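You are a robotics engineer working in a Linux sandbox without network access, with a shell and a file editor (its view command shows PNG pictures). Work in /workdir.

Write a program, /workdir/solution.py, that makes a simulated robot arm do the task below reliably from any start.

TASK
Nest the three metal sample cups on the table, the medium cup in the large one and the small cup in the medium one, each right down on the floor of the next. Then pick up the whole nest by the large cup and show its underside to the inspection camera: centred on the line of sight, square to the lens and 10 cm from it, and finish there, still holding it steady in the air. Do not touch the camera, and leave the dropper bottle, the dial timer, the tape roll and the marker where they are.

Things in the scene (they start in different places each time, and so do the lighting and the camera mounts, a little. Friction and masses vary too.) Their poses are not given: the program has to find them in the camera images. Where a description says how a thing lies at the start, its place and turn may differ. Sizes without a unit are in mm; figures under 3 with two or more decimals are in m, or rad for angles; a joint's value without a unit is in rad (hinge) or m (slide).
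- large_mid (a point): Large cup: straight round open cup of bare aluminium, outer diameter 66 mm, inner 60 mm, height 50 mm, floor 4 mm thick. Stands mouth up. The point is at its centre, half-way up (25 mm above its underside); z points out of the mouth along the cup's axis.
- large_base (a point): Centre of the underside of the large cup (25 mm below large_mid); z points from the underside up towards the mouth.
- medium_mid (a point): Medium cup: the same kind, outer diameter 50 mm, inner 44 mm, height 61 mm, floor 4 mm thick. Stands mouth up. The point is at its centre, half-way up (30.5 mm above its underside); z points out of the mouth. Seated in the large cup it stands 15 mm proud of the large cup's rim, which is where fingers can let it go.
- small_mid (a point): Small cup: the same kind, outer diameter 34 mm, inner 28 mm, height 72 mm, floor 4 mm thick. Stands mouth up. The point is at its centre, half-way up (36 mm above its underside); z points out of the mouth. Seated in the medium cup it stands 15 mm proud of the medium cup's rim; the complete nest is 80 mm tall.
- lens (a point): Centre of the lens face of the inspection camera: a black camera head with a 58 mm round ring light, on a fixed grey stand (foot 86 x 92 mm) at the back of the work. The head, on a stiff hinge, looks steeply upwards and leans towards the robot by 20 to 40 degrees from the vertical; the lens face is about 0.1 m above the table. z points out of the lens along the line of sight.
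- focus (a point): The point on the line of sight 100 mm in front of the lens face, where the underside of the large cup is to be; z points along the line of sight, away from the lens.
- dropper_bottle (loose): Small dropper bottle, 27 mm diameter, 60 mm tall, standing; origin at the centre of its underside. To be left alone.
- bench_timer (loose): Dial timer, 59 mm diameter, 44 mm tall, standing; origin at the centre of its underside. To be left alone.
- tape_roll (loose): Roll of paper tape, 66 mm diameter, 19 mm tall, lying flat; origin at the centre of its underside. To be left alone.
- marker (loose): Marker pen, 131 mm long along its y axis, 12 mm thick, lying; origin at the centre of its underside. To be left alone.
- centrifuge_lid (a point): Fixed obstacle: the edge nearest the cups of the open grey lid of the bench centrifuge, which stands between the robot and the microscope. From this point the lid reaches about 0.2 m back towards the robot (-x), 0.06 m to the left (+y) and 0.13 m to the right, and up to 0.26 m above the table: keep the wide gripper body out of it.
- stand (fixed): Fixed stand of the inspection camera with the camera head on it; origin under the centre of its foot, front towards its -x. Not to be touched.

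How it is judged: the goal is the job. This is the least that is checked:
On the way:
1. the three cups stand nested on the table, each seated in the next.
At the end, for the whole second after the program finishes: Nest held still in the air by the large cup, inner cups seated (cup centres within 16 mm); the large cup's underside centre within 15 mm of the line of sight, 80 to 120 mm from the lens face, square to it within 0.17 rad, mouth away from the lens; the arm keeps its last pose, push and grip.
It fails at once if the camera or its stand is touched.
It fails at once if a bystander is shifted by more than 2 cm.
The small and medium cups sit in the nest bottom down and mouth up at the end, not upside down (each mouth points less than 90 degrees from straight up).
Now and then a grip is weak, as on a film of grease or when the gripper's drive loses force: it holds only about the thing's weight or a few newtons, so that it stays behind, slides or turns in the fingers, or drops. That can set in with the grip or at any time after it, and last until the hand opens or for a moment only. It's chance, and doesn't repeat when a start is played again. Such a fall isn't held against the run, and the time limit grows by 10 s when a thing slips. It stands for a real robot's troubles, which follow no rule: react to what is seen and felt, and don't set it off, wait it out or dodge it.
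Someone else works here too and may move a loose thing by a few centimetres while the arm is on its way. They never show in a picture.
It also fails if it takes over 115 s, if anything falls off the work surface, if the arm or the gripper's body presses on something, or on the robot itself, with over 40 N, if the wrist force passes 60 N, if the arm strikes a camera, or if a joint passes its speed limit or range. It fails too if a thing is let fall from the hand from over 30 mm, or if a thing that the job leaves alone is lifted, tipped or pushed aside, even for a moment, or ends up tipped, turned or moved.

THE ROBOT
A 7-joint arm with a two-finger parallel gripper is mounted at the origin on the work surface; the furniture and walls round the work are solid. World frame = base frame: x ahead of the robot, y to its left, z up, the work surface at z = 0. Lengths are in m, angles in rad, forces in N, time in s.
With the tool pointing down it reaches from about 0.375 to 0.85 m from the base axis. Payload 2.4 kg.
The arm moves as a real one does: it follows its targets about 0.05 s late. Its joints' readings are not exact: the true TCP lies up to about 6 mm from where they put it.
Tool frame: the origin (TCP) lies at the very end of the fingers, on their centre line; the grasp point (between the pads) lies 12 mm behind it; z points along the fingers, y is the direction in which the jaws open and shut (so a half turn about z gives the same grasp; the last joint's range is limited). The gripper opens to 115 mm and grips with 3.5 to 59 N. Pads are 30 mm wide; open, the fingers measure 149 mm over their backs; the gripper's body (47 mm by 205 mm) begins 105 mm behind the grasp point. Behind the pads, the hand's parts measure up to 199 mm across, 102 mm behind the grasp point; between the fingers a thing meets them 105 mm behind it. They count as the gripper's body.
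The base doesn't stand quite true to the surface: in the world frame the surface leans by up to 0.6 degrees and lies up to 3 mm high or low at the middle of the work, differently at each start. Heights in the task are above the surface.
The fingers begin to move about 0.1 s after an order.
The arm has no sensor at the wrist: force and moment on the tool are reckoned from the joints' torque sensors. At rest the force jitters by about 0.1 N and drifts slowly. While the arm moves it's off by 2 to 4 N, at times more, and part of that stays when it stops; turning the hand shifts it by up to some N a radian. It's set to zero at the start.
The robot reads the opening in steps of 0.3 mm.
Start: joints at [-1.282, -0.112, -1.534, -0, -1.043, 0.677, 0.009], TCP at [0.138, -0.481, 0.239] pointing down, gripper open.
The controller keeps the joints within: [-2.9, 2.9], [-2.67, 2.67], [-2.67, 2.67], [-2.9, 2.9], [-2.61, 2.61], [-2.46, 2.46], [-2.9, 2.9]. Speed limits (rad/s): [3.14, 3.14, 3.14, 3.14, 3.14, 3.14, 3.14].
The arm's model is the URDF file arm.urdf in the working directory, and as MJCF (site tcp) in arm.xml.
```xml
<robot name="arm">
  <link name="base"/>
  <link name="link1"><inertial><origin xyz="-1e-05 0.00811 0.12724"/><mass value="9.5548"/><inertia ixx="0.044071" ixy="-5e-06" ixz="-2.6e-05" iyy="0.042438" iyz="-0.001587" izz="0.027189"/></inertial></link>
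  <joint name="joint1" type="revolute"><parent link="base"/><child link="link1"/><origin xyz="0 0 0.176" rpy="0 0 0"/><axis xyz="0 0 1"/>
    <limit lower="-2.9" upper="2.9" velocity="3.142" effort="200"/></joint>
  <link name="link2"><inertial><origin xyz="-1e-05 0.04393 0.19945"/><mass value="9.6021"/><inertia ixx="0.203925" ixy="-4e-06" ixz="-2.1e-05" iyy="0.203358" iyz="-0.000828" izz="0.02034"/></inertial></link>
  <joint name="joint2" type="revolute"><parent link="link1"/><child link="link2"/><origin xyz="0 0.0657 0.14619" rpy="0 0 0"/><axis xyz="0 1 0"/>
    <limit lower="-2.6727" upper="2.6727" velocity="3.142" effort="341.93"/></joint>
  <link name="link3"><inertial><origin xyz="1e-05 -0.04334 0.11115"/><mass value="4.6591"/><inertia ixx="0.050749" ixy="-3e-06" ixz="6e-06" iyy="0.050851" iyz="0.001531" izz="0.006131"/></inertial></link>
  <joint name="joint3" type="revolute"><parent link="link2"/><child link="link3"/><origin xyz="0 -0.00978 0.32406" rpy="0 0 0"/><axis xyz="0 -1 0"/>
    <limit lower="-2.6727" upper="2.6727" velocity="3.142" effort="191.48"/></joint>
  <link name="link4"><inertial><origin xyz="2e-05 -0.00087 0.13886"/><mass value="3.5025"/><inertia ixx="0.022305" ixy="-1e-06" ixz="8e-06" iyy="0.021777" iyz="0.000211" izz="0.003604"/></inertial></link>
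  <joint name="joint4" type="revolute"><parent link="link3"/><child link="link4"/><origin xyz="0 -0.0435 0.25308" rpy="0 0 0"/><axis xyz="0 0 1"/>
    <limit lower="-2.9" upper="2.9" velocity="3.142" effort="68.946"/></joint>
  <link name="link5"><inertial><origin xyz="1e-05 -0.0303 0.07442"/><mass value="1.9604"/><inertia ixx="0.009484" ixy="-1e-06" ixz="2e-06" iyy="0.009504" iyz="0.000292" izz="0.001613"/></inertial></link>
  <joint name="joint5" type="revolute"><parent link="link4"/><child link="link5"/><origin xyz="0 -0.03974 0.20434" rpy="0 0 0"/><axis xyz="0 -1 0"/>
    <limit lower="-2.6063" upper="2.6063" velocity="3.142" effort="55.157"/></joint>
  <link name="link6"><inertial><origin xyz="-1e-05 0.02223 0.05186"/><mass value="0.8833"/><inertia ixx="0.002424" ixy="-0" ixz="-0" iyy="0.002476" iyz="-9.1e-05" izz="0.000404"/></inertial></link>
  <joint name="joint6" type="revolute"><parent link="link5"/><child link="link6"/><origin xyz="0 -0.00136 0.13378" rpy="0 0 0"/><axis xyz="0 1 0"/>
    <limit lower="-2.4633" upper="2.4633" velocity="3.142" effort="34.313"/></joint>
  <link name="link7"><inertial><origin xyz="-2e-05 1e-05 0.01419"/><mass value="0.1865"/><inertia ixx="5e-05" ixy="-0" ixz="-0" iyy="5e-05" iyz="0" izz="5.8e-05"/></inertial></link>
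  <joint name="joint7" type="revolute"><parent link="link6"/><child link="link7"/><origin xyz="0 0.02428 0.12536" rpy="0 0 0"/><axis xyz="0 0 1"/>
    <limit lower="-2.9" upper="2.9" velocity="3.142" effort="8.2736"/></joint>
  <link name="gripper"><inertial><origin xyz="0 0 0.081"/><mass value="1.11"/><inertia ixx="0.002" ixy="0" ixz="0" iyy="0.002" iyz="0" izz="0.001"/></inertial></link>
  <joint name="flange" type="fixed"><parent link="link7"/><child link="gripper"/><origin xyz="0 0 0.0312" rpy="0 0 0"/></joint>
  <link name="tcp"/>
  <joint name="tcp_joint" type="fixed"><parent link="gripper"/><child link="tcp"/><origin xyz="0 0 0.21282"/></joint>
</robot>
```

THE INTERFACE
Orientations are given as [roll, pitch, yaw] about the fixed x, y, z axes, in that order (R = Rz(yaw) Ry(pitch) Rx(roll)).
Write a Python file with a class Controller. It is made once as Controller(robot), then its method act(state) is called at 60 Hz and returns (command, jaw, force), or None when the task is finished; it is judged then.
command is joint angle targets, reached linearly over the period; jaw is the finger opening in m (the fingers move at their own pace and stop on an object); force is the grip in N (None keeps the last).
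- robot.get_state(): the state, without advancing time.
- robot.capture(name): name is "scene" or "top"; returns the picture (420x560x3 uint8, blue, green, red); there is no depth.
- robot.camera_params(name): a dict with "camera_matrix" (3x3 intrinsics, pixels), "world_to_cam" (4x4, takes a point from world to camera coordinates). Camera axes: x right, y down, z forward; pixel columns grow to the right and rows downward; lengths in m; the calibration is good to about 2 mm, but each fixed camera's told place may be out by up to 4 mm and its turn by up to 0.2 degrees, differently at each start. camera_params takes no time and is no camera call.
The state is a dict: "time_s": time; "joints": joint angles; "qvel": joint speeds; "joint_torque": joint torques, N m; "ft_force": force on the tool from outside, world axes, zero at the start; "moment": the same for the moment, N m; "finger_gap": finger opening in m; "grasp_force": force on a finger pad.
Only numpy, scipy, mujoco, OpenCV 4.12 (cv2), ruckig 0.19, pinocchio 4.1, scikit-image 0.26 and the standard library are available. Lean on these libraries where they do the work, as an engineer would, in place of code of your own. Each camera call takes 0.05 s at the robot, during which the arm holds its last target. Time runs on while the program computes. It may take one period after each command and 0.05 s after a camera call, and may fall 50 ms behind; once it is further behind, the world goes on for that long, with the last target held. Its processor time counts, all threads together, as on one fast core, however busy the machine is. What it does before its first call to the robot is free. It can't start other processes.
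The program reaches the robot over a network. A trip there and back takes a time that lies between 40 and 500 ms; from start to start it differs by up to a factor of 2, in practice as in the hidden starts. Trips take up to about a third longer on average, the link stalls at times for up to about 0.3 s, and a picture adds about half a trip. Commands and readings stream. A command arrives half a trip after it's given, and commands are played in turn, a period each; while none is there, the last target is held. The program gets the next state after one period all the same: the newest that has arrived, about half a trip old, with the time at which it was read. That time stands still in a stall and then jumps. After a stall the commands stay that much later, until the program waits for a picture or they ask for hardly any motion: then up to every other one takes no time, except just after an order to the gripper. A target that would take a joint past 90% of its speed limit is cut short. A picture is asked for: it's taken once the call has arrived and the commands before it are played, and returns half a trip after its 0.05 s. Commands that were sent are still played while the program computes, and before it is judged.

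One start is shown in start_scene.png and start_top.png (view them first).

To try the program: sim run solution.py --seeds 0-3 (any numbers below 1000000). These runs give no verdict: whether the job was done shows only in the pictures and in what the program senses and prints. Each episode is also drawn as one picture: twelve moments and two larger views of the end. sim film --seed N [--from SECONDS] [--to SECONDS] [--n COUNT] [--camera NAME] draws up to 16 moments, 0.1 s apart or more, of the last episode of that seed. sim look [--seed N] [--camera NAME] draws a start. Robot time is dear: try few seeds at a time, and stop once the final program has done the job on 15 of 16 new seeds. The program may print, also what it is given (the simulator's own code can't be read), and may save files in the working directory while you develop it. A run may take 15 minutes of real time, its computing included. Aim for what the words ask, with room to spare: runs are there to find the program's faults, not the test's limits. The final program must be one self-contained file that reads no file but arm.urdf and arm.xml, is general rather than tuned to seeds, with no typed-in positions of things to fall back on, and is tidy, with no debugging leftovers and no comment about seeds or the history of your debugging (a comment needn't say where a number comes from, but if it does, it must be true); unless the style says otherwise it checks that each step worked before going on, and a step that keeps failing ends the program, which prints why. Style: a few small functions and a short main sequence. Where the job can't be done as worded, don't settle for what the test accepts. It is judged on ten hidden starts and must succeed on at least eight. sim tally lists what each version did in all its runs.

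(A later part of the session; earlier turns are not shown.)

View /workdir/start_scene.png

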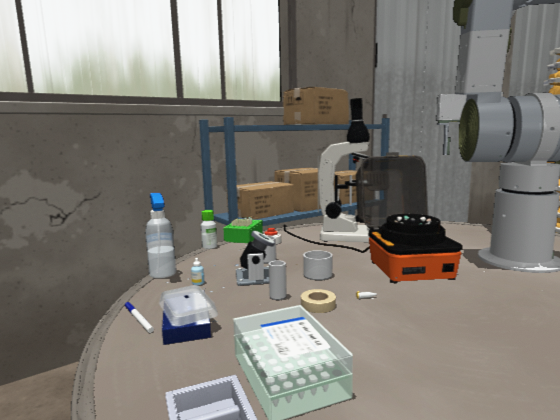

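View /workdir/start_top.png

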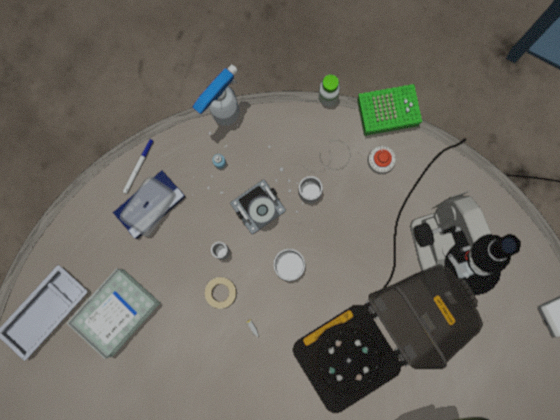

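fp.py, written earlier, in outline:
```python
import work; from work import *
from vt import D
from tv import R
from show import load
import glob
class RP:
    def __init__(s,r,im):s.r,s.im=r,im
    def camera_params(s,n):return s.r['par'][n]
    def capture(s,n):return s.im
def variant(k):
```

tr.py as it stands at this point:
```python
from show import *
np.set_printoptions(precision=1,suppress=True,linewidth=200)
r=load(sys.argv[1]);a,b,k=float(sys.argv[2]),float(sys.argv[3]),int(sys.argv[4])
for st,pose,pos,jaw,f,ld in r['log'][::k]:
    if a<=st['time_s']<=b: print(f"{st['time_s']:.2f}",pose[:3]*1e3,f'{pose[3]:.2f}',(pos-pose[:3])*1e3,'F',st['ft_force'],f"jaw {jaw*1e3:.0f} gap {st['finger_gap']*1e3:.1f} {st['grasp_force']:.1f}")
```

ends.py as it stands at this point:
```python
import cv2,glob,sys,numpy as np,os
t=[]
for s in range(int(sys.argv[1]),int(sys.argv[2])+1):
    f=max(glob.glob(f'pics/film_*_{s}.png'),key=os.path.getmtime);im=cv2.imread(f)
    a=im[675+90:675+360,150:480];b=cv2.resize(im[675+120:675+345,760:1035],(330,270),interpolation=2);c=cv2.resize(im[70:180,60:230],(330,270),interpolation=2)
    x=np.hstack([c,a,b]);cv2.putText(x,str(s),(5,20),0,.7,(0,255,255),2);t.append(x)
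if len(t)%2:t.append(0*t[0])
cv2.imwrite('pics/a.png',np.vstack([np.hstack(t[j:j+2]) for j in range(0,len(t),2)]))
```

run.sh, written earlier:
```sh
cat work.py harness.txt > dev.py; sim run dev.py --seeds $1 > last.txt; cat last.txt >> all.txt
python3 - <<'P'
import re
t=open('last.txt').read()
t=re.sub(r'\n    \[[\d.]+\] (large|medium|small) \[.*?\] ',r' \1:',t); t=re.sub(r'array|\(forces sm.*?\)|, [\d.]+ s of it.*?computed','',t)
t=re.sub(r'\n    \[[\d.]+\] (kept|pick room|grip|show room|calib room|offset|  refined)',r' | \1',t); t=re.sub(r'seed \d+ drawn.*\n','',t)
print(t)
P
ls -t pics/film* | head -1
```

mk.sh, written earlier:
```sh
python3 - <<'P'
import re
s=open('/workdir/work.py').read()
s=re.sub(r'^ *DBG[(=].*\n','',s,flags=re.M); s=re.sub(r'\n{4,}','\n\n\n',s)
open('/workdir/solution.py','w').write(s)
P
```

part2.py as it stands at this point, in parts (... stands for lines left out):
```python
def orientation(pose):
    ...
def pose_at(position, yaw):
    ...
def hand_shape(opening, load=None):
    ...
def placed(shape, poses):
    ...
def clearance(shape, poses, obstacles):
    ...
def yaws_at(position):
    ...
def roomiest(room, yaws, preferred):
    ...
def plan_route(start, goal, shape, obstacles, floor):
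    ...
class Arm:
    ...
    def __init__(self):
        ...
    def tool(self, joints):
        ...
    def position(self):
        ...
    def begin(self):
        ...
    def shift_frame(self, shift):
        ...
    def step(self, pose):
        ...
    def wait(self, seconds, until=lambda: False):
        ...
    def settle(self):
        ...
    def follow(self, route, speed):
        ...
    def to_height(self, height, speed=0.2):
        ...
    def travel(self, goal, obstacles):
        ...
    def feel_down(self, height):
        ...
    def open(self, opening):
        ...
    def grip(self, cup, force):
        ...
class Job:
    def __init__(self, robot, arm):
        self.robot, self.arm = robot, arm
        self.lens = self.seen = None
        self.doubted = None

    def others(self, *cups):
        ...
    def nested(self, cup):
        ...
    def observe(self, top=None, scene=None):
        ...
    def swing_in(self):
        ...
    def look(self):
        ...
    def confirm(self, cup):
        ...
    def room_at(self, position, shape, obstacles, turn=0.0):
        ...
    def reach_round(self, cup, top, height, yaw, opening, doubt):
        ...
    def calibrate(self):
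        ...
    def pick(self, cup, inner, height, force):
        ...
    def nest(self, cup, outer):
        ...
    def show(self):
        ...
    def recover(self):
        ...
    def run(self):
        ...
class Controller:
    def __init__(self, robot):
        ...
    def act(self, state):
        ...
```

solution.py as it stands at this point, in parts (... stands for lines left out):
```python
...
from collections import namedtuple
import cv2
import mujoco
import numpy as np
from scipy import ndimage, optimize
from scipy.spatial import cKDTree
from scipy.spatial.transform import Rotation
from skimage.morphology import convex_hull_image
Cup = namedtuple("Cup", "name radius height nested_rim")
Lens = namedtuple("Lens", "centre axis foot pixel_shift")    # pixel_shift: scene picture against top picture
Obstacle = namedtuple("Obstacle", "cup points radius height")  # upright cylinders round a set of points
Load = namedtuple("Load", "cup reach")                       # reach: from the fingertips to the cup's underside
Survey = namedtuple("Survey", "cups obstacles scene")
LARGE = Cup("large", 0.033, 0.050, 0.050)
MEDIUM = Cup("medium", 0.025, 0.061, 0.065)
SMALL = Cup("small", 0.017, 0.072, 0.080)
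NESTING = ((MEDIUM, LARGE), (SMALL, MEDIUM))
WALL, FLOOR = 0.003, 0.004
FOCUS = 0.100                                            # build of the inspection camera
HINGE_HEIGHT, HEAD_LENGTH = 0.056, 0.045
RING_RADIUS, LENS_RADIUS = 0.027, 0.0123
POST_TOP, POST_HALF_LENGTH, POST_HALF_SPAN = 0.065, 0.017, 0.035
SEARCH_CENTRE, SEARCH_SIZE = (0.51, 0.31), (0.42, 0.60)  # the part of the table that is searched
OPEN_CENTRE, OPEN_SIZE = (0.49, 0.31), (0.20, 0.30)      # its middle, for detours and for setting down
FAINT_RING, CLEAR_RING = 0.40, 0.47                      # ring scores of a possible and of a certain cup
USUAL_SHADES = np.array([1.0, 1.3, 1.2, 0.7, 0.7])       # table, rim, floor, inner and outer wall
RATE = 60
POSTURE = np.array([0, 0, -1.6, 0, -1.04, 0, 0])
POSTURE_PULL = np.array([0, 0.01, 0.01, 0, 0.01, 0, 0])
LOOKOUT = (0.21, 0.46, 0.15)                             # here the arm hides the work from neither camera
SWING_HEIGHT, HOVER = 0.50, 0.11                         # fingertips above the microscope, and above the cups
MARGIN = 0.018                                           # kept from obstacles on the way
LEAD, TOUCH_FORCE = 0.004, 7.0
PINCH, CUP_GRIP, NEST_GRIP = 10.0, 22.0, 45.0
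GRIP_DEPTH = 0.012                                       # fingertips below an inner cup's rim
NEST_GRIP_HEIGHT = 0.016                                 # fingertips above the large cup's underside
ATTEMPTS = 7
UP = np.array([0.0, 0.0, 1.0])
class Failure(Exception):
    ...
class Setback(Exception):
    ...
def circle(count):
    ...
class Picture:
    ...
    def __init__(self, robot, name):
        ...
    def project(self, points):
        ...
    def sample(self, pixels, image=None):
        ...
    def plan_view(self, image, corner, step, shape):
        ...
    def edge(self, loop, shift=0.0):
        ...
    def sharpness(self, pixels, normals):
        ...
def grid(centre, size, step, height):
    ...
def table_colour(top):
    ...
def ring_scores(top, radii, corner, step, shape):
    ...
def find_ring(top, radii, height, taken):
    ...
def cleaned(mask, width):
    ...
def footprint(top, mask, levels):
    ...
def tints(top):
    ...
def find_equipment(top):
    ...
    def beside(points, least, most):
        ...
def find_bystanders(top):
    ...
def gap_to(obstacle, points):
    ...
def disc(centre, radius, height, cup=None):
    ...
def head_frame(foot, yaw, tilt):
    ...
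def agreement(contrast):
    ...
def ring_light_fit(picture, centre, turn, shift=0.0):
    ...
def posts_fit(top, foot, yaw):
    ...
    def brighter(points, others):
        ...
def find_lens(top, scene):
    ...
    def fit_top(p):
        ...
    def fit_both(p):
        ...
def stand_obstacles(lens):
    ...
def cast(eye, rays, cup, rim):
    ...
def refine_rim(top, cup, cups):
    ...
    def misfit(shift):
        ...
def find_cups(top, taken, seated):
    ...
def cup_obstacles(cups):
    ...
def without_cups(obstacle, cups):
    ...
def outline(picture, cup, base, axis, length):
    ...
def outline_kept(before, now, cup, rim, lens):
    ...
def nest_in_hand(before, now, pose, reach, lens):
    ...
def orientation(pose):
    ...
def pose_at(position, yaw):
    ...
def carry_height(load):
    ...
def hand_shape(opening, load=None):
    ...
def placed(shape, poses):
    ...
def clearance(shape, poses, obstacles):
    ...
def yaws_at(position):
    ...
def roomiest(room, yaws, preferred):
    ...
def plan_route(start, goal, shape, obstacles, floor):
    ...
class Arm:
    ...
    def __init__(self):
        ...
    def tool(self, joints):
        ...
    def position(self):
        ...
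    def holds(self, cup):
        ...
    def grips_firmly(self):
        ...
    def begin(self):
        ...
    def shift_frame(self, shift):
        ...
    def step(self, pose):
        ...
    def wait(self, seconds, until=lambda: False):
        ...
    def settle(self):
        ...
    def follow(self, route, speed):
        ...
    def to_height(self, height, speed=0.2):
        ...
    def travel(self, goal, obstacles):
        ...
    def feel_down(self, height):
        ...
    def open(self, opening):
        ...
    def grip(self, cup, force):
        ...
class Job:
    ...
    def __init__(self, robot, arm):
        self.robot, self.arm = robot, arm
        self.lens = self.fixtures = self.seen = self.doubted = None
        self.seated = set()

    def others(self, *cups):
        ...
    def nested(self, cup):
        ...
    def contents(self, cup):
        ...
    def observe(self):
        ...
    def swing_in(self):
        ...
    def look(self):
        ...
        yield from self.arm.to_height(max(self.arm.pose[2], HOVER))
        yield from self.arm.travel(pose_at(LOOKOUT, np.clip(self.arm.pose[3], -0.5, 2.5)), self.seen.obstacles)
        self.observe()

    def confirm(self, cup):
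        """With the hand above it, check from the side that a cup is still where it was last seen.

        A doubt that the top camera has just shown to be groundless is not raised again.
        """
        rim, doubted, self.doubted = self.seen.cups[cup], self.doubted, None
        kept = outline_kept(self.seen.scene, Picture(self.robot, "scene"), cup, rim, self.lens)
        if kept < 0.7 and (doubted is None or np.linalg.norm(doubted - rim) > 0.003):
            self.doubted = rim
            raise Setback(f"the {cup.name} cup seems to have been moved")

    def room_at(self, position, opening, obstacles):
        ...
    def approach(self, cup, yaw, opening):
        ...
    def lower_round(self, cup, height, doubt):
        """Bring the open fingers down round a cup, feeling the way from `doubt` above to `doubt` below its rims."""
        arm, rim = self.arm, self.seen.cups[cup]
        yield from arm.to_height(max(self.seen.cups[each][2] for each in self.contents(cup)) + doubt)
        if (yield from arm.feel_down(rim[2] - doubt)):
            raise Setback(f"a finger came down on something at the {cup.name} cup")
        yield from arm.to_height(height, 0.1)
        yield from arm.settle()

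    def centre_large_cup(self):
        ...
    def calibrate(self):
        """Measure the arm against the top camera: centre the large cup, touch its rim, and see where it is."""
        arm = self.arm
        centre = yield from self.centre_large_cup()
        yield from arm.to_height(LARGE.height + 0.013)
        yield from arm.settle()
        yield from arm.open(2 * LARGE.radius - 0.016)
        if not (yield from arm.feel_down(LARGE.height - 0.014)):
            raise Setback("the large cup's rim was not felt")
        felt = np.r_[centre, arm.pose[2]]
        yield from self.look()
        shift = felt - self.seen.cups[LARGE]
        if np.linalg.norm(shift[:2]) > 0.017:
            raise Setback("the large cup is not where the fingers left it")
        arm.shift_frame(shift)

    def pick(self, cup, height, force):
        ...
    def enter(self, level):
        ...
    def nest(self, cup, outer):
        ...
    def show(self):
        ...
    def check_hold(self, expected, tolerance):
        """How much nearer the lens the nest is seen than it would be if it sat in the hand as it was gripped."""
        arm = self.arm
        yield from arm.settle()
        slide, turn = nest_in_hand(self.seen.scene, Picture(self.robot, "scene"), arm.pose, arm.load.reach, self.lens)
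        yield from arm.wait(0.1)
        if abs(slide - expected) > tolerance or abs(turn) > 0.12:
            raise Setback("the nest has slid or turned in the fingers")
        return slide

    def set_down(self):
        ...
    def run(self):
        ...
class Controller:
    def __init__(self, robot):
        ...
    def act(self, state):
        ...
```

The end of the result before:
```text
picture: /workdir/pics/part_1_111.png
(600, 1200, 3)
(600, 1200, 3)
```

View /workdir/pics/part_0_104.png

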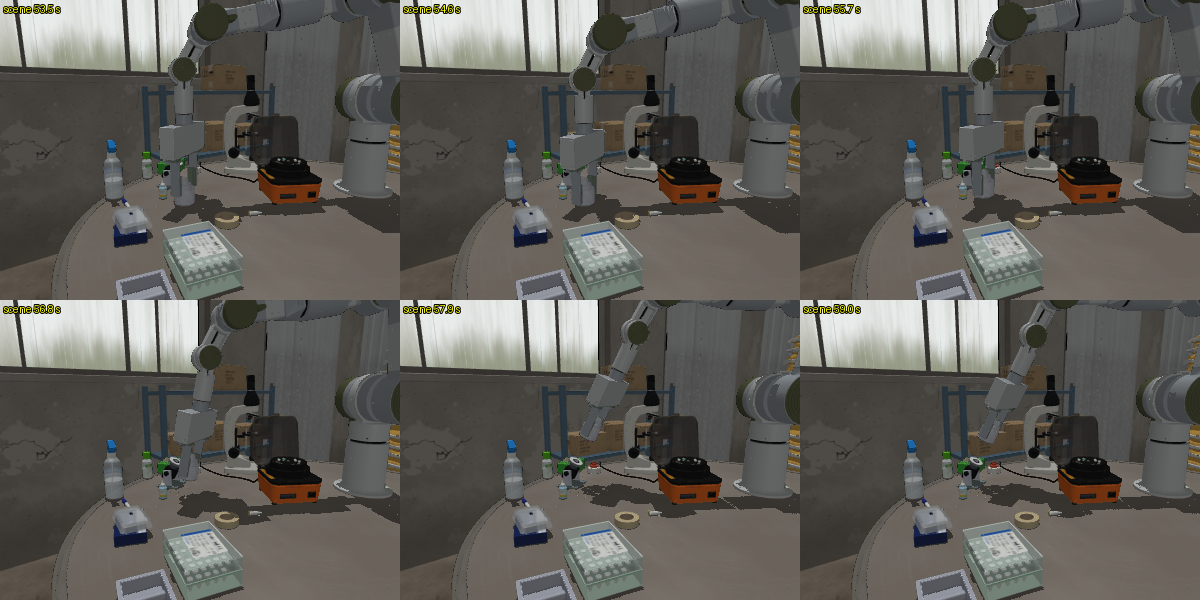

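```bash
cd /workdir; python3 - <<'E'
import cv2,glob,numpy as np
t=[]
for s,(x,y) in((104,(150,85)),(111,(185,75))):
    im=cv2.imread(glob.glob(f'/workdir/pics/part_*_{s}.png')[0])
    for k in(1,2): t.append(cv2.resize(im[300+y:300+y+80,400*k+x:400*k+x+80],None,fx=6,fy=6,interpolation=2))
cv2.imwrite('pics/b.png',np.hstack(t))
E
bash run.sh 104,111 | sed 's/refined [^|]*//g'
```

View /workdir/pics/b.png

```text
seed 104: ran (61.41 s)
  peaks : {'wrist_N': 11.4, 'joint_speed': 0.6}
  printed:
    [0.0] lens [0.6527 0.2299] [ 4.  26.8] [-1.7  0.6] 6.76 168 large:0.69 medium:0.67 small:0.78 |   | calib room 0.011 0.52 | kept large 0.98 large:0.69 medium:0.67 small:0.79 |   | offset [ 0.6 -3.4 -3.4] | pick room 0.04 | kept medium 1.0 | kept large 0.98
    [32.0] seat -0.001 large:0.83 medium:0.3 |   |   | pick room 0.04 | kept small 1.0
    The grip on the small cup is weak: gripping again. | kept large 0.98
    [46.2] seat -0.0015 large:0.83 medium:0.25 |   |   |   | show room 0.04 | pick room 0.04 | kept large 1.0
    [59.0] hold -0.008 0.0 45.0
    [60.0] hold -0.006 0.0 45.0
    Done: the nest's underside is seen 98 mm from the lens.
    LOG 01b20e
seed 111: ran (67.38 s)
  peaks : {'wrist_N': 15.17, 'joint_speed': 0.6}
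  printed:
    [0.0] lens [0.5533 0.1555] [24.  34.2] [ 0.8 -0.9] 5.61 179 large:0.85 medium:0.89 small:0.89 |   | calib room 0.027 0.14 | kept large 1.0 large:0.72 medium:0.88 small:0.89 |   | offset [-3.8 -1.7 -1.1] | pick room 0.04 | kept medium 0.97 | kept large 1.0
    [33.6] seat -0.0015 large:0.67 medium:0.26 |   |   | pick room 0.04 | kept small 1.0 | kept large 1.0
    [47.6] seat -0.0008 large:0.65 medium:0.25 |   |   |   | show room 0.01 | pick room 0.04 | kept large 1.0
    [65.0] hold 0.0 0.0 44.9
    [65.9] hold -0.004 0.0 44.9
    Done: the nest's underside is seen 104 mm from the lens.
    LOG 01e281
2 run

pics/film_57_111.png
```

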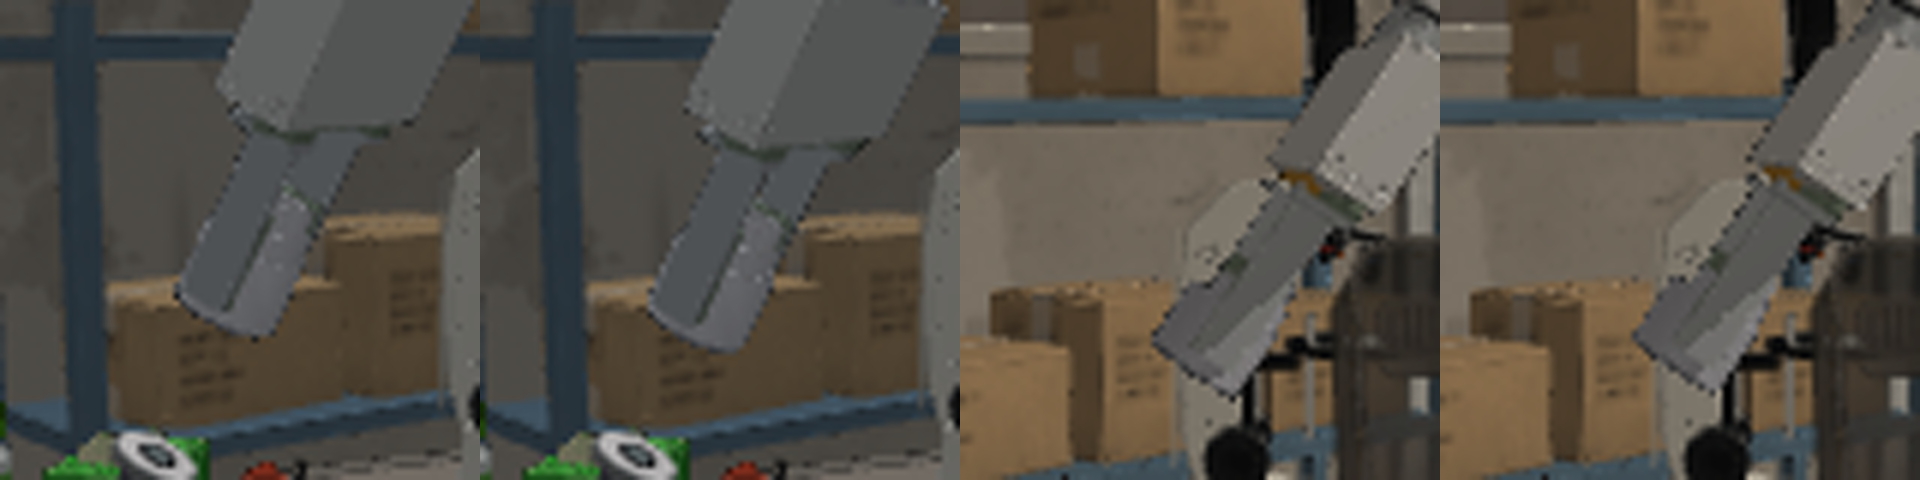

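```bash
cd /workdir; cat > hn3.py <<'E'
from fp import *
import glob,pickle,inspect
np.set_printoptions(precision=2,suppress=True,linewidth=220)
def fitall(before, now, pose, reach, lens, gain=20, sh=2):
    tool = orientation(pose).as_matrix()
    G = np.array([(s, t) for s in np.arange(-0.014, 0.035, 0.002) for t in np.arange(-0.4, 0.41, 0.05)])
    L=[]
    for s,t in G:
        ax = tool @ [np.sin(t), 0, -np.cos(t)]; L.append(outline(now, LARGE, pose[:3] - 0.015 * tool[:, 2] - (reach + 0.015 + s) * ax, ax, 0.014))
    px, nr = np.swapaxes(L, 0, 1)[:, :, None]
    S=np.arange(-4,4.1,.5);px = px + lens.pixel_shift + np.array([[[k, 0]] for k in S])
    cov = np.tanh(np.linalg.norm(now.colour - before.colour, axis=2) / gain)
    i,o = (now.sample(px + k * 1.5 * nr, cov) for k in (-1, 1))
    return G,S,(now.sharpness(px, nr) + i - o).mean(-1)
t=[]
for f in sorted(glob.glob('data/r_[0ef]*.pkl')):
    r=pickle.load(open(f,'rb'));l=Lens(*r['lens']);o=''
    for i,p in enumerate(r['pics']):
      if p[0]=='top':B=Picture(RP(r,r['pics'][i+1][1]),'scene')
      if p[4] and p[4][0]=='large':
        G,S,F=fitall(B,Picture(RP(r,p[1]),'scene'),p[3],p[4][1],l)
        k,j=np.unravel_index(F.argmax(),F.shape)
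        m=np.isin(S,[-2,-1,0,1,2]);f1=F[:,m].max(1)-.6*abs(G[:,1]);bad=(abs(G[:,1])>.12)|(G[:,0]>.011)
        o+=f' free: s{G[k,0]*1e3:.0f} t{G[k,1]:.2f} u{S[j]} F{F.max():.2f}; margin {f1[~bad].max()-f1[bad].max():.2f} |'
        if '/r_0' in f:
            u=B.project(p[3][:3]).astype(int)-40;t.append(cv2.resize(p[1][u[1]:u[1]+80,u[0]:u[0]+80],None,fx=6,fy=6,interpolation=2))
    print(f[7:13],o)
cv2.imwrite('pics/b.png',np.hstack(t))
E
python3 hn3.py; python3 tr.py 01b20e 58 61 5
```

View /workdir/pics/b.png

```text
01b20e  free: s-8 t-0.00 u-1.5 F1.88; margin 0.10 | free: s-4 t-0.00 u-0.5 F1.89; margin 0.12 |
01e281  free: s0 t-0.00 u1.5 F1.79; margin 0.28 | free: s-4 t-0.00 u0.0 F1.80; margin 0.23 |
e31c76  free: s-6 t-0.00 u0.5 F1.82; margin 0.09 | free: s-4 t0.15 u-0.5 F1.84; margin 0.10 |
e32e82  free: s-2 t-0.00 u0.5 F1.86; margin 0.24 | free: s-2 t-0.05 u0.0 F1.84; margin 0.27 |
e36f91  free: s-2 t-0.15 u-1.0 F1.72; margin 0.07 | free: s0 t-0.20 u-0.5 F1.76; margin 0.05 |
e47c0d  free: s2 t0.05 u1.0 F1.84; margin 0.11 | free: s0 t0.05 u0.0 F1.82; margin 0.12 |
e487ad  free: s-4 t-0.00 u-0.5 F1.88; margin 0.27 | free: s-4 t-0.05 u-1.0 F1.88; margin 0.32 |
e4d4d2  free: s-2 t-0.00 u0.5 F1.85; margin 0.19 | free: s-2 t0.05 u0.5 F1.86; margin 0.17 |
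e76e69  free: s-4 t-0.00 u-1.0 F1.85; margin 0.34 | free: s-4 t-0.00 u-1.0 F1.86; margin 0.24 |
e77cf8  free: s-2 t0.05 u0.5 F1.85; margin 0.18 | free: s-2 t0.05 u0.5 F1.85; margin 0.19 |
e7c169  free: s-2 t0.05 u0.0 F1.77; margin 0.14 | free: s-2 t0.05 u0.0 F1.78; margin 0.18 |
e7d544  free: s-2 t0.05 u1.0 F1.88; margin 0.13 | free: s-4 t0.05 u0.5 F1.89; margin 0.14 |
e8b427  free: s-2 t-0.00 u0.0 F1.88; margin 0.21 | free: s-4 t-0.00 u-1.0 F1.87; margin 0.17 |
e8c172  free: s-4 t0.05 u-1.0 F1.86; margin 0.18 | free: s-4 t-0.05 u-1.0 F1.89; margin 0.20 |
e91742  free: s-2 t0.05 u0.5 F1.86; margin 0.12 | free: s-2 t0.05 u0.0 F1.86; margin 0.15 |
e91872  free: s-4 t-0.00 u-1.0 F1.77; margin 0.13 | free: s-2 t0.10 u0.0 F1.77; margin 0.11 |
efbfb6  free: s-6 t-0.00 u-1.0 F1.88; margin 0.18 | free: s-6 t-0.00 u-1.0 F1.89; margin 0.15 |
f16a31  free: s-4 t-0.05 u-0.5 F1.85; margin 0.25 | free: s-4 t-0.00 u-0.5 F1.85; margin 0.22 |
58.08 [568.5 247.6 172.6] 0.02 [-11.7  31.8 -13.6] F [ 0.5  3.  -0. ] jaw 0 gap 65.2 45.0
58.16 [571.8 241.  183.7] 0.02 [-10.4  24.1 -20.7] F [-0.2  2.9 -1.4] jaw 0 gap 65.2 45.0
58.24 [574.6 235.5 192.9] 0.02 [-12.9  16.8 -24.9] F [-2.1  0.5 -5.1] jaw 0 gap 65.2 45.0
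58.33 [577.1 230.8 198.6] 0.02 [ -8.6  16.3 -16. ] F [-0.8  2.3 -3. ] jaw 0 gap 65.2 45.0
58.41 [579.2 226.7 199.6] 0.02 [-5.5 14.1 -6.3] F [ 1.5  2.8 -0.9] jaw 0 gap 65.2 45.0
58.49 [580.1 225.  199.6] 0.02 [-6.3  8.4 -2.3] F [-1.5  0.7 -2.5] jaw 0 gap 65.2 45.0
58.58 [580.2 224.8 199.6] 0.02 [-0.8  5.2  3.5] F [-0.7  3.2 -0.6] jaw 0 gap 65.2 45.0
58.66 [580.2 224.8 199.6] 0.02 [1.3 1.7 3.2] F [-0.6  2.8 -1. ] jaw 0 gap 65.2 45.0
59.00 [580.2 224.8 199.6] 0.02 [-1.5 -1.  -1.6] F [-0.1  2.8 -0.4] jaw 0 gap 65.2 45.0
59.08 [580.2 224.8 199.6] 0.02 [-1.  -0.7 -0.9] F [ 0.3  3.1 -2.2] jaw 0 gap 65.2 45.0
59.17 [580.5 224.8 199.1] 0.02 [-1.2 -0.7 -0.5] F [ 0.6  3.1 -2.1] jaw 0 gap 65.2 45.0
59.25 [581.2 224.9 197.6] 0.02 [-1.4 -0.7  1.5] F [ 0.6  3.2 -2.1] jaw 0 gap 65.2 45.0
59.33 [582.3 225.  195.4] 0.02 [-2.1 -0.7  3.9] F [-0.   2.7 -1.4] jaw 0 gap 65.2 45.0
59.42 [583.3 225.  193.5] 0.02 [-2.3 -0.3  5.2] F [-1.4  1.  -1.6] jaw 0 gap 65.2 45.0
59.50 [583.8 225.1 192.6] 0.02 [-1.9  0.3  3.9] F [-0.2  1.  -1. ] jaw 0 gap 65.2 45.0
59.58 [583.8 225.1 192.5] 0.02 [-1.3  0.5  1.1] F [-1.7  2.  -0.5] jaw 0 gap 65.2 45.0
59.93 [583.8 225.1 192.5] 0.02 [-0.1  0.2 -0.2] F [-1.1  2.  -2.3] jaw 0 gap 65.2 45.0
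```

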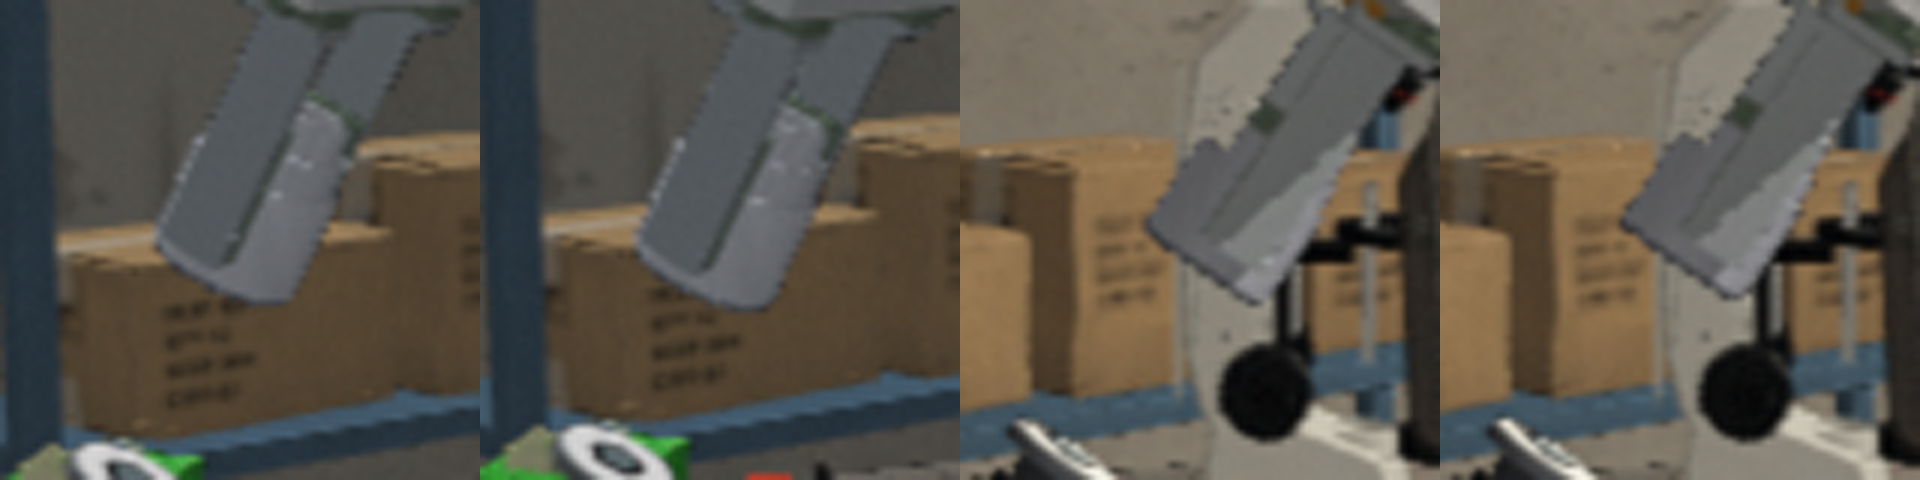

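```bash
cd /workdir; python3 - <<'E'
s=open('/workdir/work.py').read()
def rep(a,b):
    global s
    assert s.count(a)==1,a
    s=s.replace(a,b)
rep('''        yield from arm.settle()
        slide, turn =''','''        yield from arm.wait(0.6)  # the arm swings by a few millimetres after a move
        slide, turn =''')
rep('if abs(slide - expected) > tolerance or','if slide - expected > tolerance or')
rep('''raise Setback("the nest has slid or turned in the fingers")''','''raise Setback(f"the nest has slid {1000 * (slide - expected):.0f} mm and turned {turn:.2f} rad in the hand")''')
rep('self.seen = self.doubted = None\n        self.seated = set()','self.seen = None\n        self.seated, self.doubted = set(), []')
rep('rim, doubted, self.doubted = self.seen.cups[cup], self.doubted, None','rim = self.seen.cups[cup]')
rep('''(doubted is None or np.linalg.norm(doubted - rim) > 0.003):
            self.doubted = rim''','''all(np.linalg.norm(place - rim) > 0.003 for place in self.doubted):
            self.doubted.append(rim)''')
rep('has just shown','has shown')
open('/workdir/work.py','w').write(s)
E
bash mk.sh; awk 'length>120{print FILENAME":"NR": "length}' solution.py; sim run solution.py --seeds 200-203 | grep -v drawn | sed 's/(forces.*limit)//'
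```

```text
seed 200: ran (61.96 s, 1.52 s of it while the program computed)
  peaks : {'wrist_N': 14.46, 'joint_speed': 0.6}
  printed:
    Done: the nest's underside is seen 102 mm from the lens.
seed 201: ran (63.21 s, 1.51 s of it while the program computed)
  peaks : {'wrist_N': 17.38, 'joint_speed': 0.6}
  printed:
    Done: the nest's underside is seen 100 mm from the lens.
seed 202: ran (62.68 s, 1.55 s of it while the program computed)
  peaks : {'wrist_N': 21.74, 'joint_speed': 0.62}
  printed:
    The grip on the large cup is weak: gripping again.
    Done: the nest's underside is seen 100 mm from the lens.
seed 203: ran (75.16 s, 1.78 s of it while the program computed)
  peaks : {'wrist_N': 29.12, 'joint_speed': 0.61}; upsets: ['medium was moved 23 mm at 24.5 s']
  printed:
    Setback at 25 s: the medium cup seems to have been moved.
    Done: the nest's underside is seen 98 mm from the lens.
4 run
```

```bash
cd /workdir; sim run solution.py --seeds 204-209 | grep -v drawn | sed 's/(forces.*limit)//'; python3 ends.py 200 209
```

View /workdir/pics/a.png

```text
seed 204: ran (62.73 s, 1.35 s of it while the program computed)
  peaks : {'wrist_N': 15.12, 'joint_speed': 0.6}
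  printed:
    Done: the nest's underside is seen 102 mm from the lens.
seed 205: ran (68.69 s, 1.46 s of it while the program computed)
  peaks : {'wrist_N': 18.71, 'joint_speed': 0.6}; upsets: ['medium was moved 21 mm at 5.7 s']
  printed:
    Done: the nest's underside is seen 100 mm from the lens.
seed 206: ran (64.63 s, 1.61 s of it while the program computed)
  peaks : {'wrist_N': 14.41, 'joint_speed': 0.61}; upsets: ['medium was moved 22 mm at 5.7 s']
  printed:
    The grip on the large cup is weak: gripping again.
    Done: the nest's underside is seen 102 mm from the lens.
seed 207: ran (70.42 s, 1.6 s of it while the program computed)
  peaks : {'wrist_N': 14.82, 'joint_speed': 0.6}; upsets: ['medium was moved 16 mm at 21.9 s']
  printed:
    Done: the nest's underside is seen 100 mm from the lens.
seed 208: ran (64.25 s, 1.57 s of it while the program computed)
  peaks : {'wrist_N': 12.11, 'joint_speed': 0.6}
  printed:
    The grip on the small cup is weak: gripping again.
    Done: the nest's underside is seen 100 mm from the lens.
seed 209: ran (71.45 s, 1.38 s of it while the program computed)
  peaks : {'wrist_N': 16.3, 'joint_speed': 0.6}
  printed:
    Done: the nest's underside is seen 100 mm from the lens.
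6 run
```

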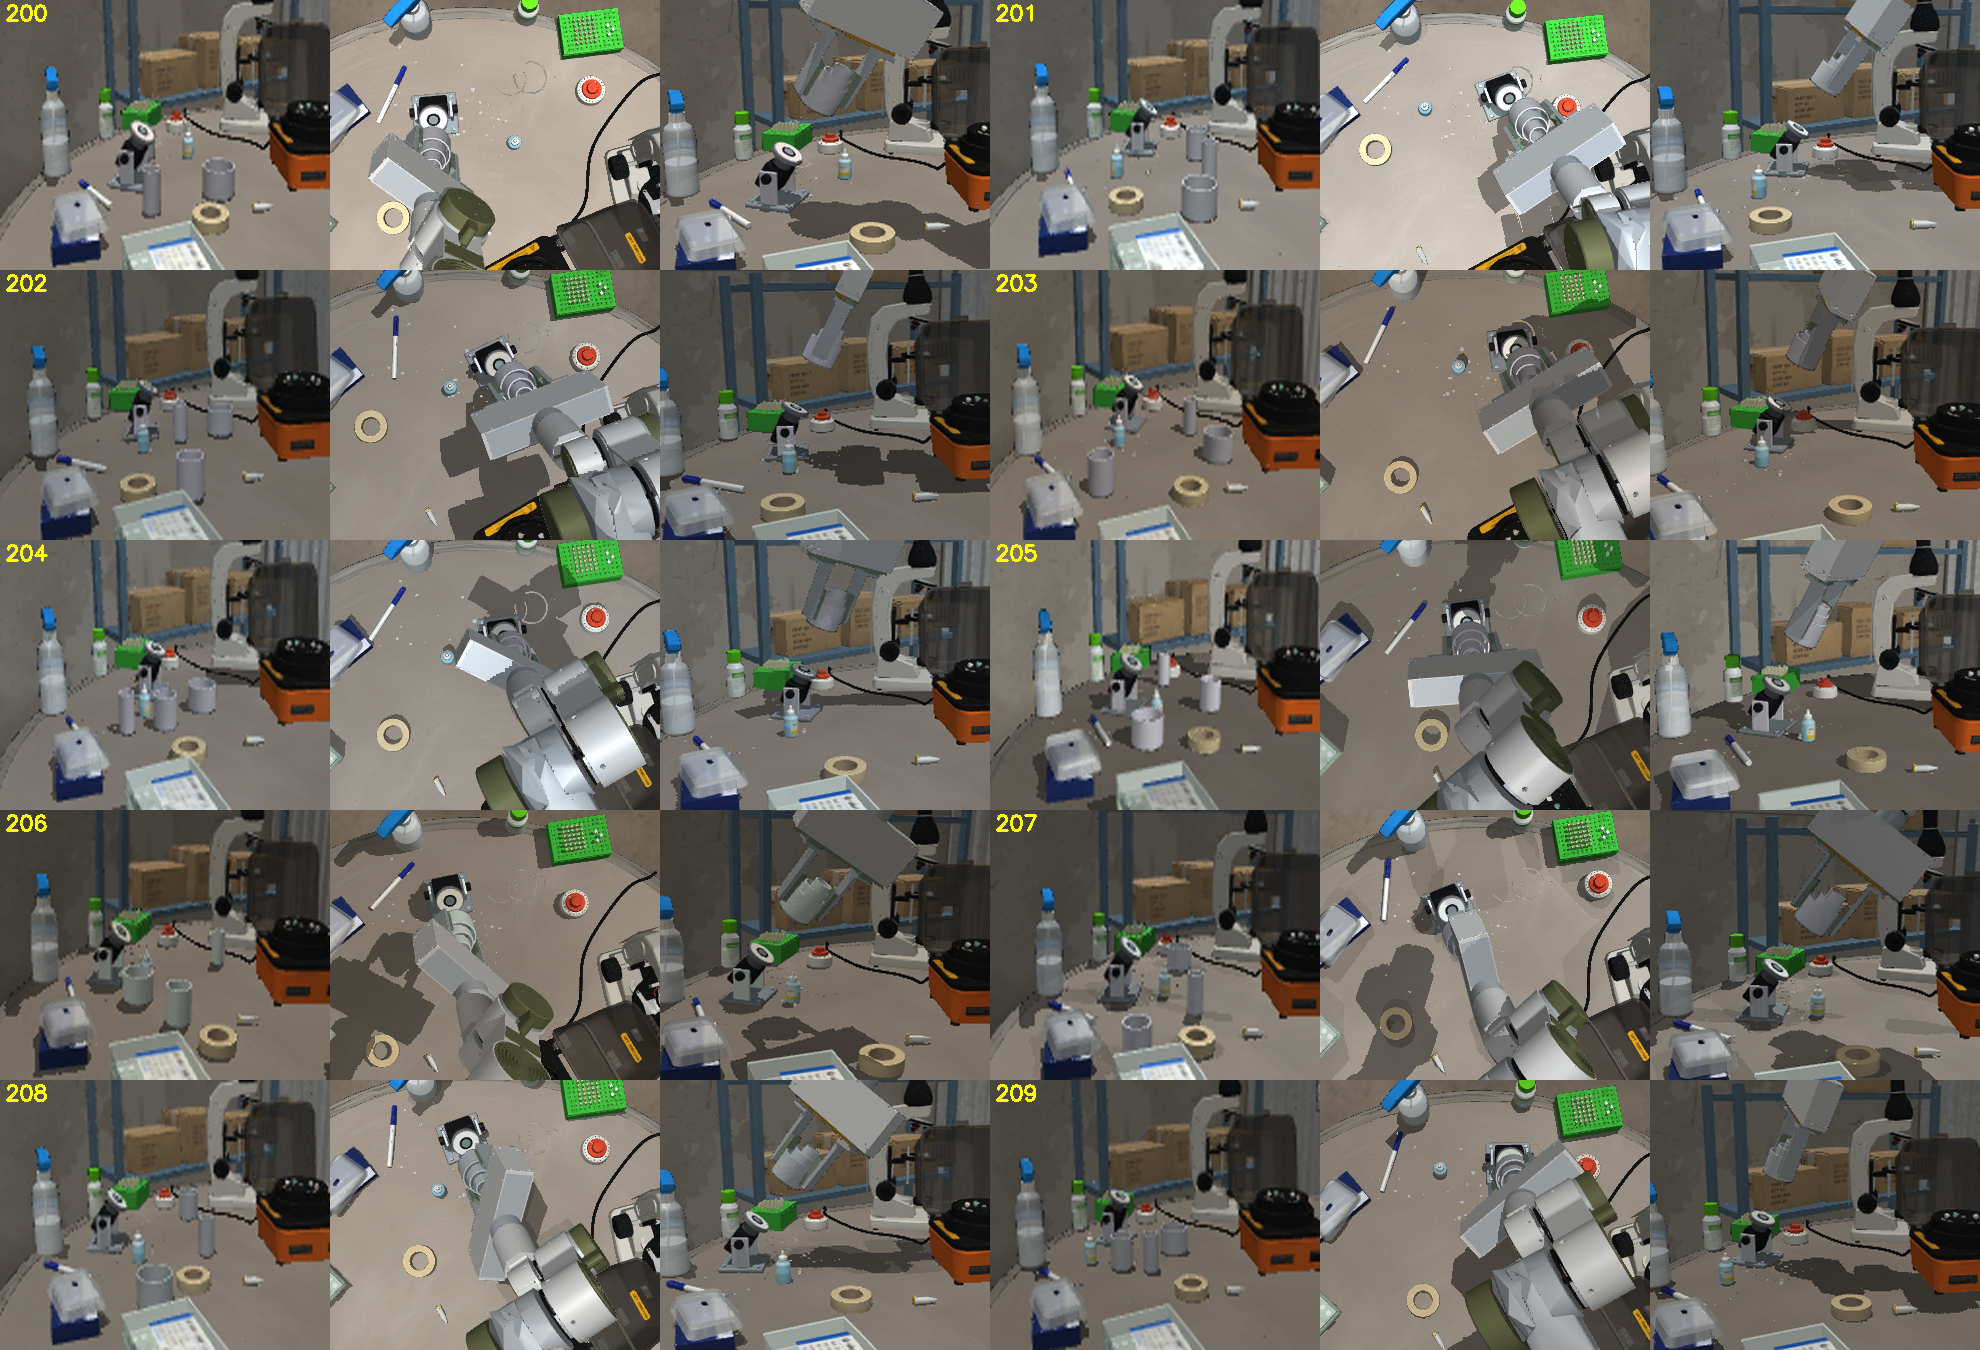

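```bash
cd /workdir; sim run solution.py --seeds 210-215 | grep -v drawn | sed 's/(forces.*limit)//'; python3 ends.py 210 215; sim tally solution.py | tail -8; grep -n -i 'dbg\|seed\|pickle' solution.py; wc -l solution.py
```

View /workdir/pics/a.png

```text
seed 210: ran (64.05 s, 1.83 s of it while the program computed)
  peaks : {'wrist_N': 15.8, 'joint_speed': 0.6}; upsets: ['medium was moved 23 mm at 6.1 s']
  printed:
    Done: the nest's underside is seen 102 mm from the lens.
seed 211: ran (71.53 s, 1.72 s of it while the program computed)
  peaks : {'wrist_N': 11.08, 'joint_speed': 0.6}; upsets: ['medium was moved 22 mm at 5.6 s']
  printed:
    The grip on the medium cup is weak: gripping again.
    Setback at 27 s: the grip on the medium cup has gone weak.
    Done: the nest's underside is seen 100 mm from the lens.
seed 212: ran (67.98 s, 1.93 s of it while the program computed)
  peaks : {'wrist_N': 23.34, 'joint_speed': 0.6}
  printed:
    Done: the nest's underside is seen 100 mm from the lens.
seed 213: ran (69.84 s, 1.51 s of it while the program computed)
  peaks : {'wrist_N': 27.78, 'joint_speed': 0.6}
  printed:
    Done: the nest's underside is seen 100 mm from the lens.
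seed 214: ran (69.38 s, 1.52 s of it while the program computed)
  peaks : {'wrist_N': 11.72, 'joint_speed': 0.6}; upsets: ['medium was moved 24 mm at 5.6 s']
  printed:
    Done: the nest's underside is seen 100 mm from the lens.
seed 215: ran (77.41 s, 1.45 s of it while the program computed)
  peaks : {'wrist_N': 14.93, 'joint_speed': 0.6}; upsets: ['medium was moved 25 mm at 5.5 s']
  printed:
    Setback at 28 s: the grip on the medium cup has gone weak.
    Setback at 28 s: the medium cup slipped out of the fingers.
    Done: the nest's underside is seen 102 mm from the lens.
6 run
version 6, dev.py: 4 runs, on seeds 4-7; peak wrist force 18 N, highest fall 2 mm, largest shift of a thing to be left alone 0 mm
version 7, dev.py: 6 runs, on seeds 7-12; peak wrist force 18 N, highest fall 0 mm, largest shift of a thing to be left alone 0 mm
version 8, dev.py: 8 runs, on seeds 12-19; peak wrist force 19 N, highest fall 0 mm, largest shift of a thing to be left alone 0 mm
version 9, devi.py: 1 runs, on seeds 0; peak wrist force 18 N, highest fall 12 mm, largest shift of a thing to be left alone 0 mm
version 10, devi.py: 1 runs, on seeds 1; peak wrist force 20 N, highest fall 0 mm, largest shift of a thing to be left alone 0 mm
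version 11, solution.py: 16 runs, on seeds 100-115; peak wrist force 25 N, highest fall 5 mm, largest shift of a thing to be left alone 0 mm
version 12, dev.py: 2 runs, on seeds 104,111; peak wrist force 15 N, highest fall 4 mm, largest shift of a thing to be left alone 0 mm
version 13, solution.py as it stands: 16 runs, on seeds 200-215; peak wrist force 29 N, highest fall 6 mm, largest shift of a thing to be left alone 0 mm
792 solution.py
```

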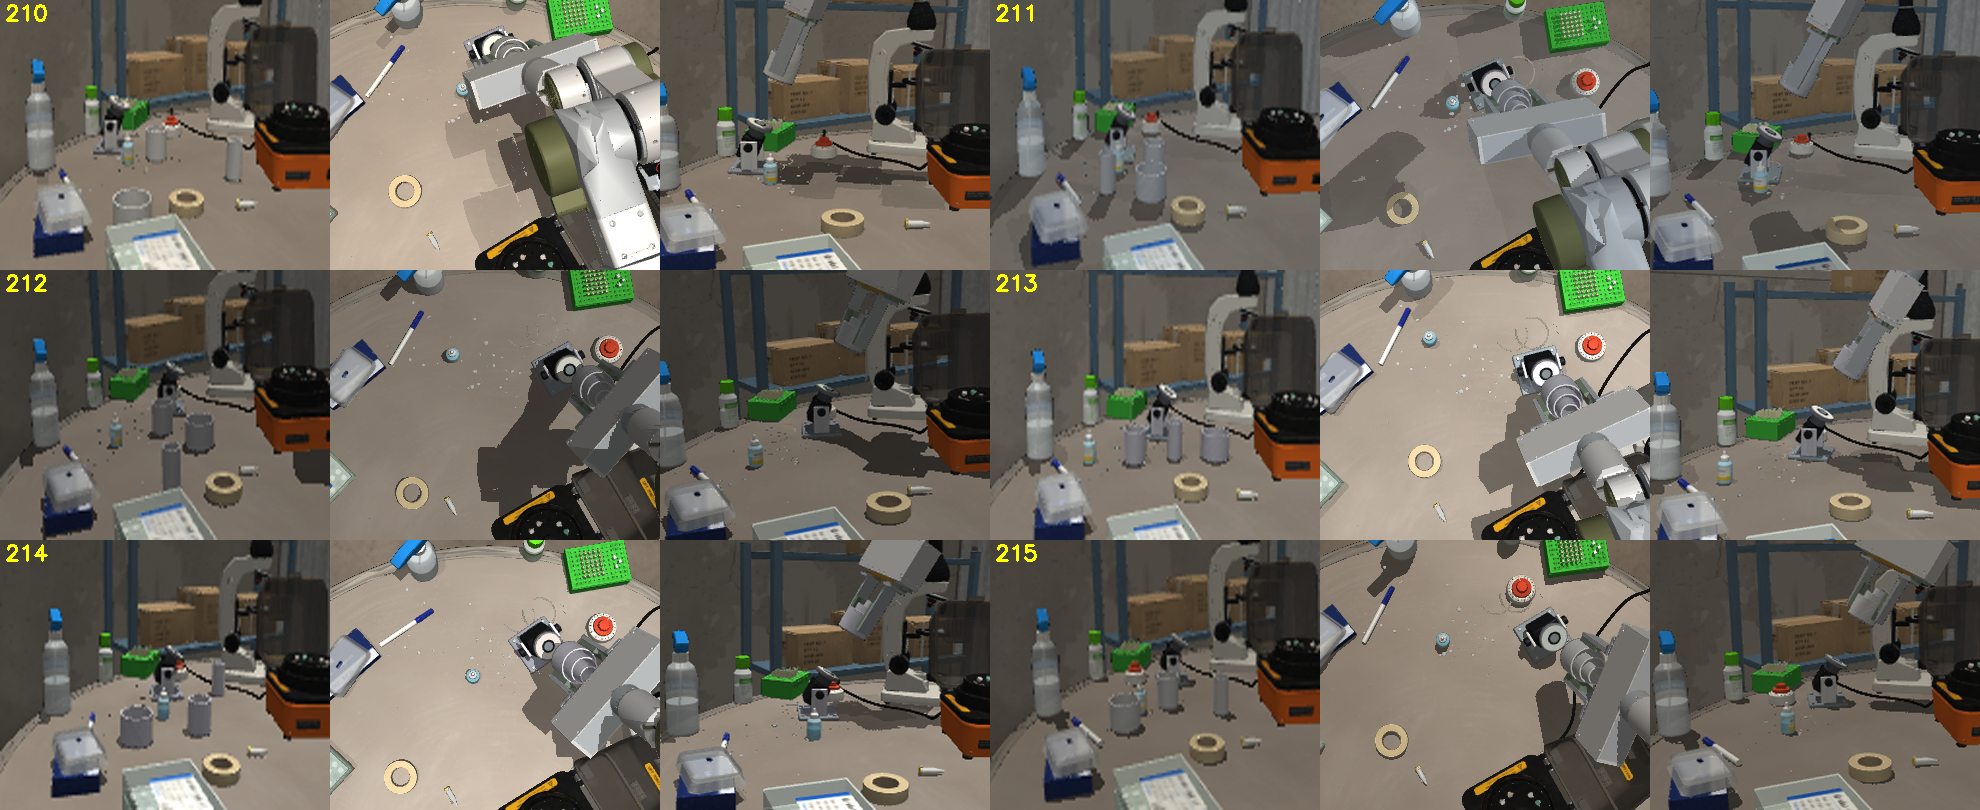

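```bash
cd /workdir; sim tally | head -7; mkdir -p dev; for f in *.py *.txt *.sh; do [ $f != solution.py ] && mv $f dev/; done; mv data dev/; rm -rf __pycache__; ls; sim tally solution.py | tail -1
```

```text
versions 1-1: 2 runs
version 2, grab.py: 14 runs, on seeds 2-15; peak wrist force 1 N, highest fall 0 mm, largest shift of a thing to be left alone 0 mm
version 3, exp1.py: 1 runs, on seeds 4; peak wrist force 18 N, highest fall 0 mm, largest shift of a thing to be left alone 0 mm
version 4, dev.py: 1 runs, on seeds 4; peak wrist force 8 N, highest fall 0 mm, largest shift of a thing to be left alone 0 mm
version 5, dev.py: 1 runs, on seeds 4; peak wrist force 43 N, highest fall 0 mm, largest shift of a thing to be left alone 0 mm
version 6, dev.py: 4 runs, on seeds 4-7; peak wrist force 18 N, highest fall 2 mm, largest shift of a thing to be left alone 0 mm
version 7, dev.py: 6 runs, on seeds 7-12; peak wrist force 18 N, highest fall 0 mm, largest shift of a thing to be left alone 0 mm
arm.urdf
arm.xml
dev
pics
solution.py
start_scene.png
start_top.png
version 13, solution.py as it stands: 16 runs, on seeds 200-215; peak wrist force 29 N, highest fall 6 mm, largest shift of a thing to be left alone 0 mm
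```

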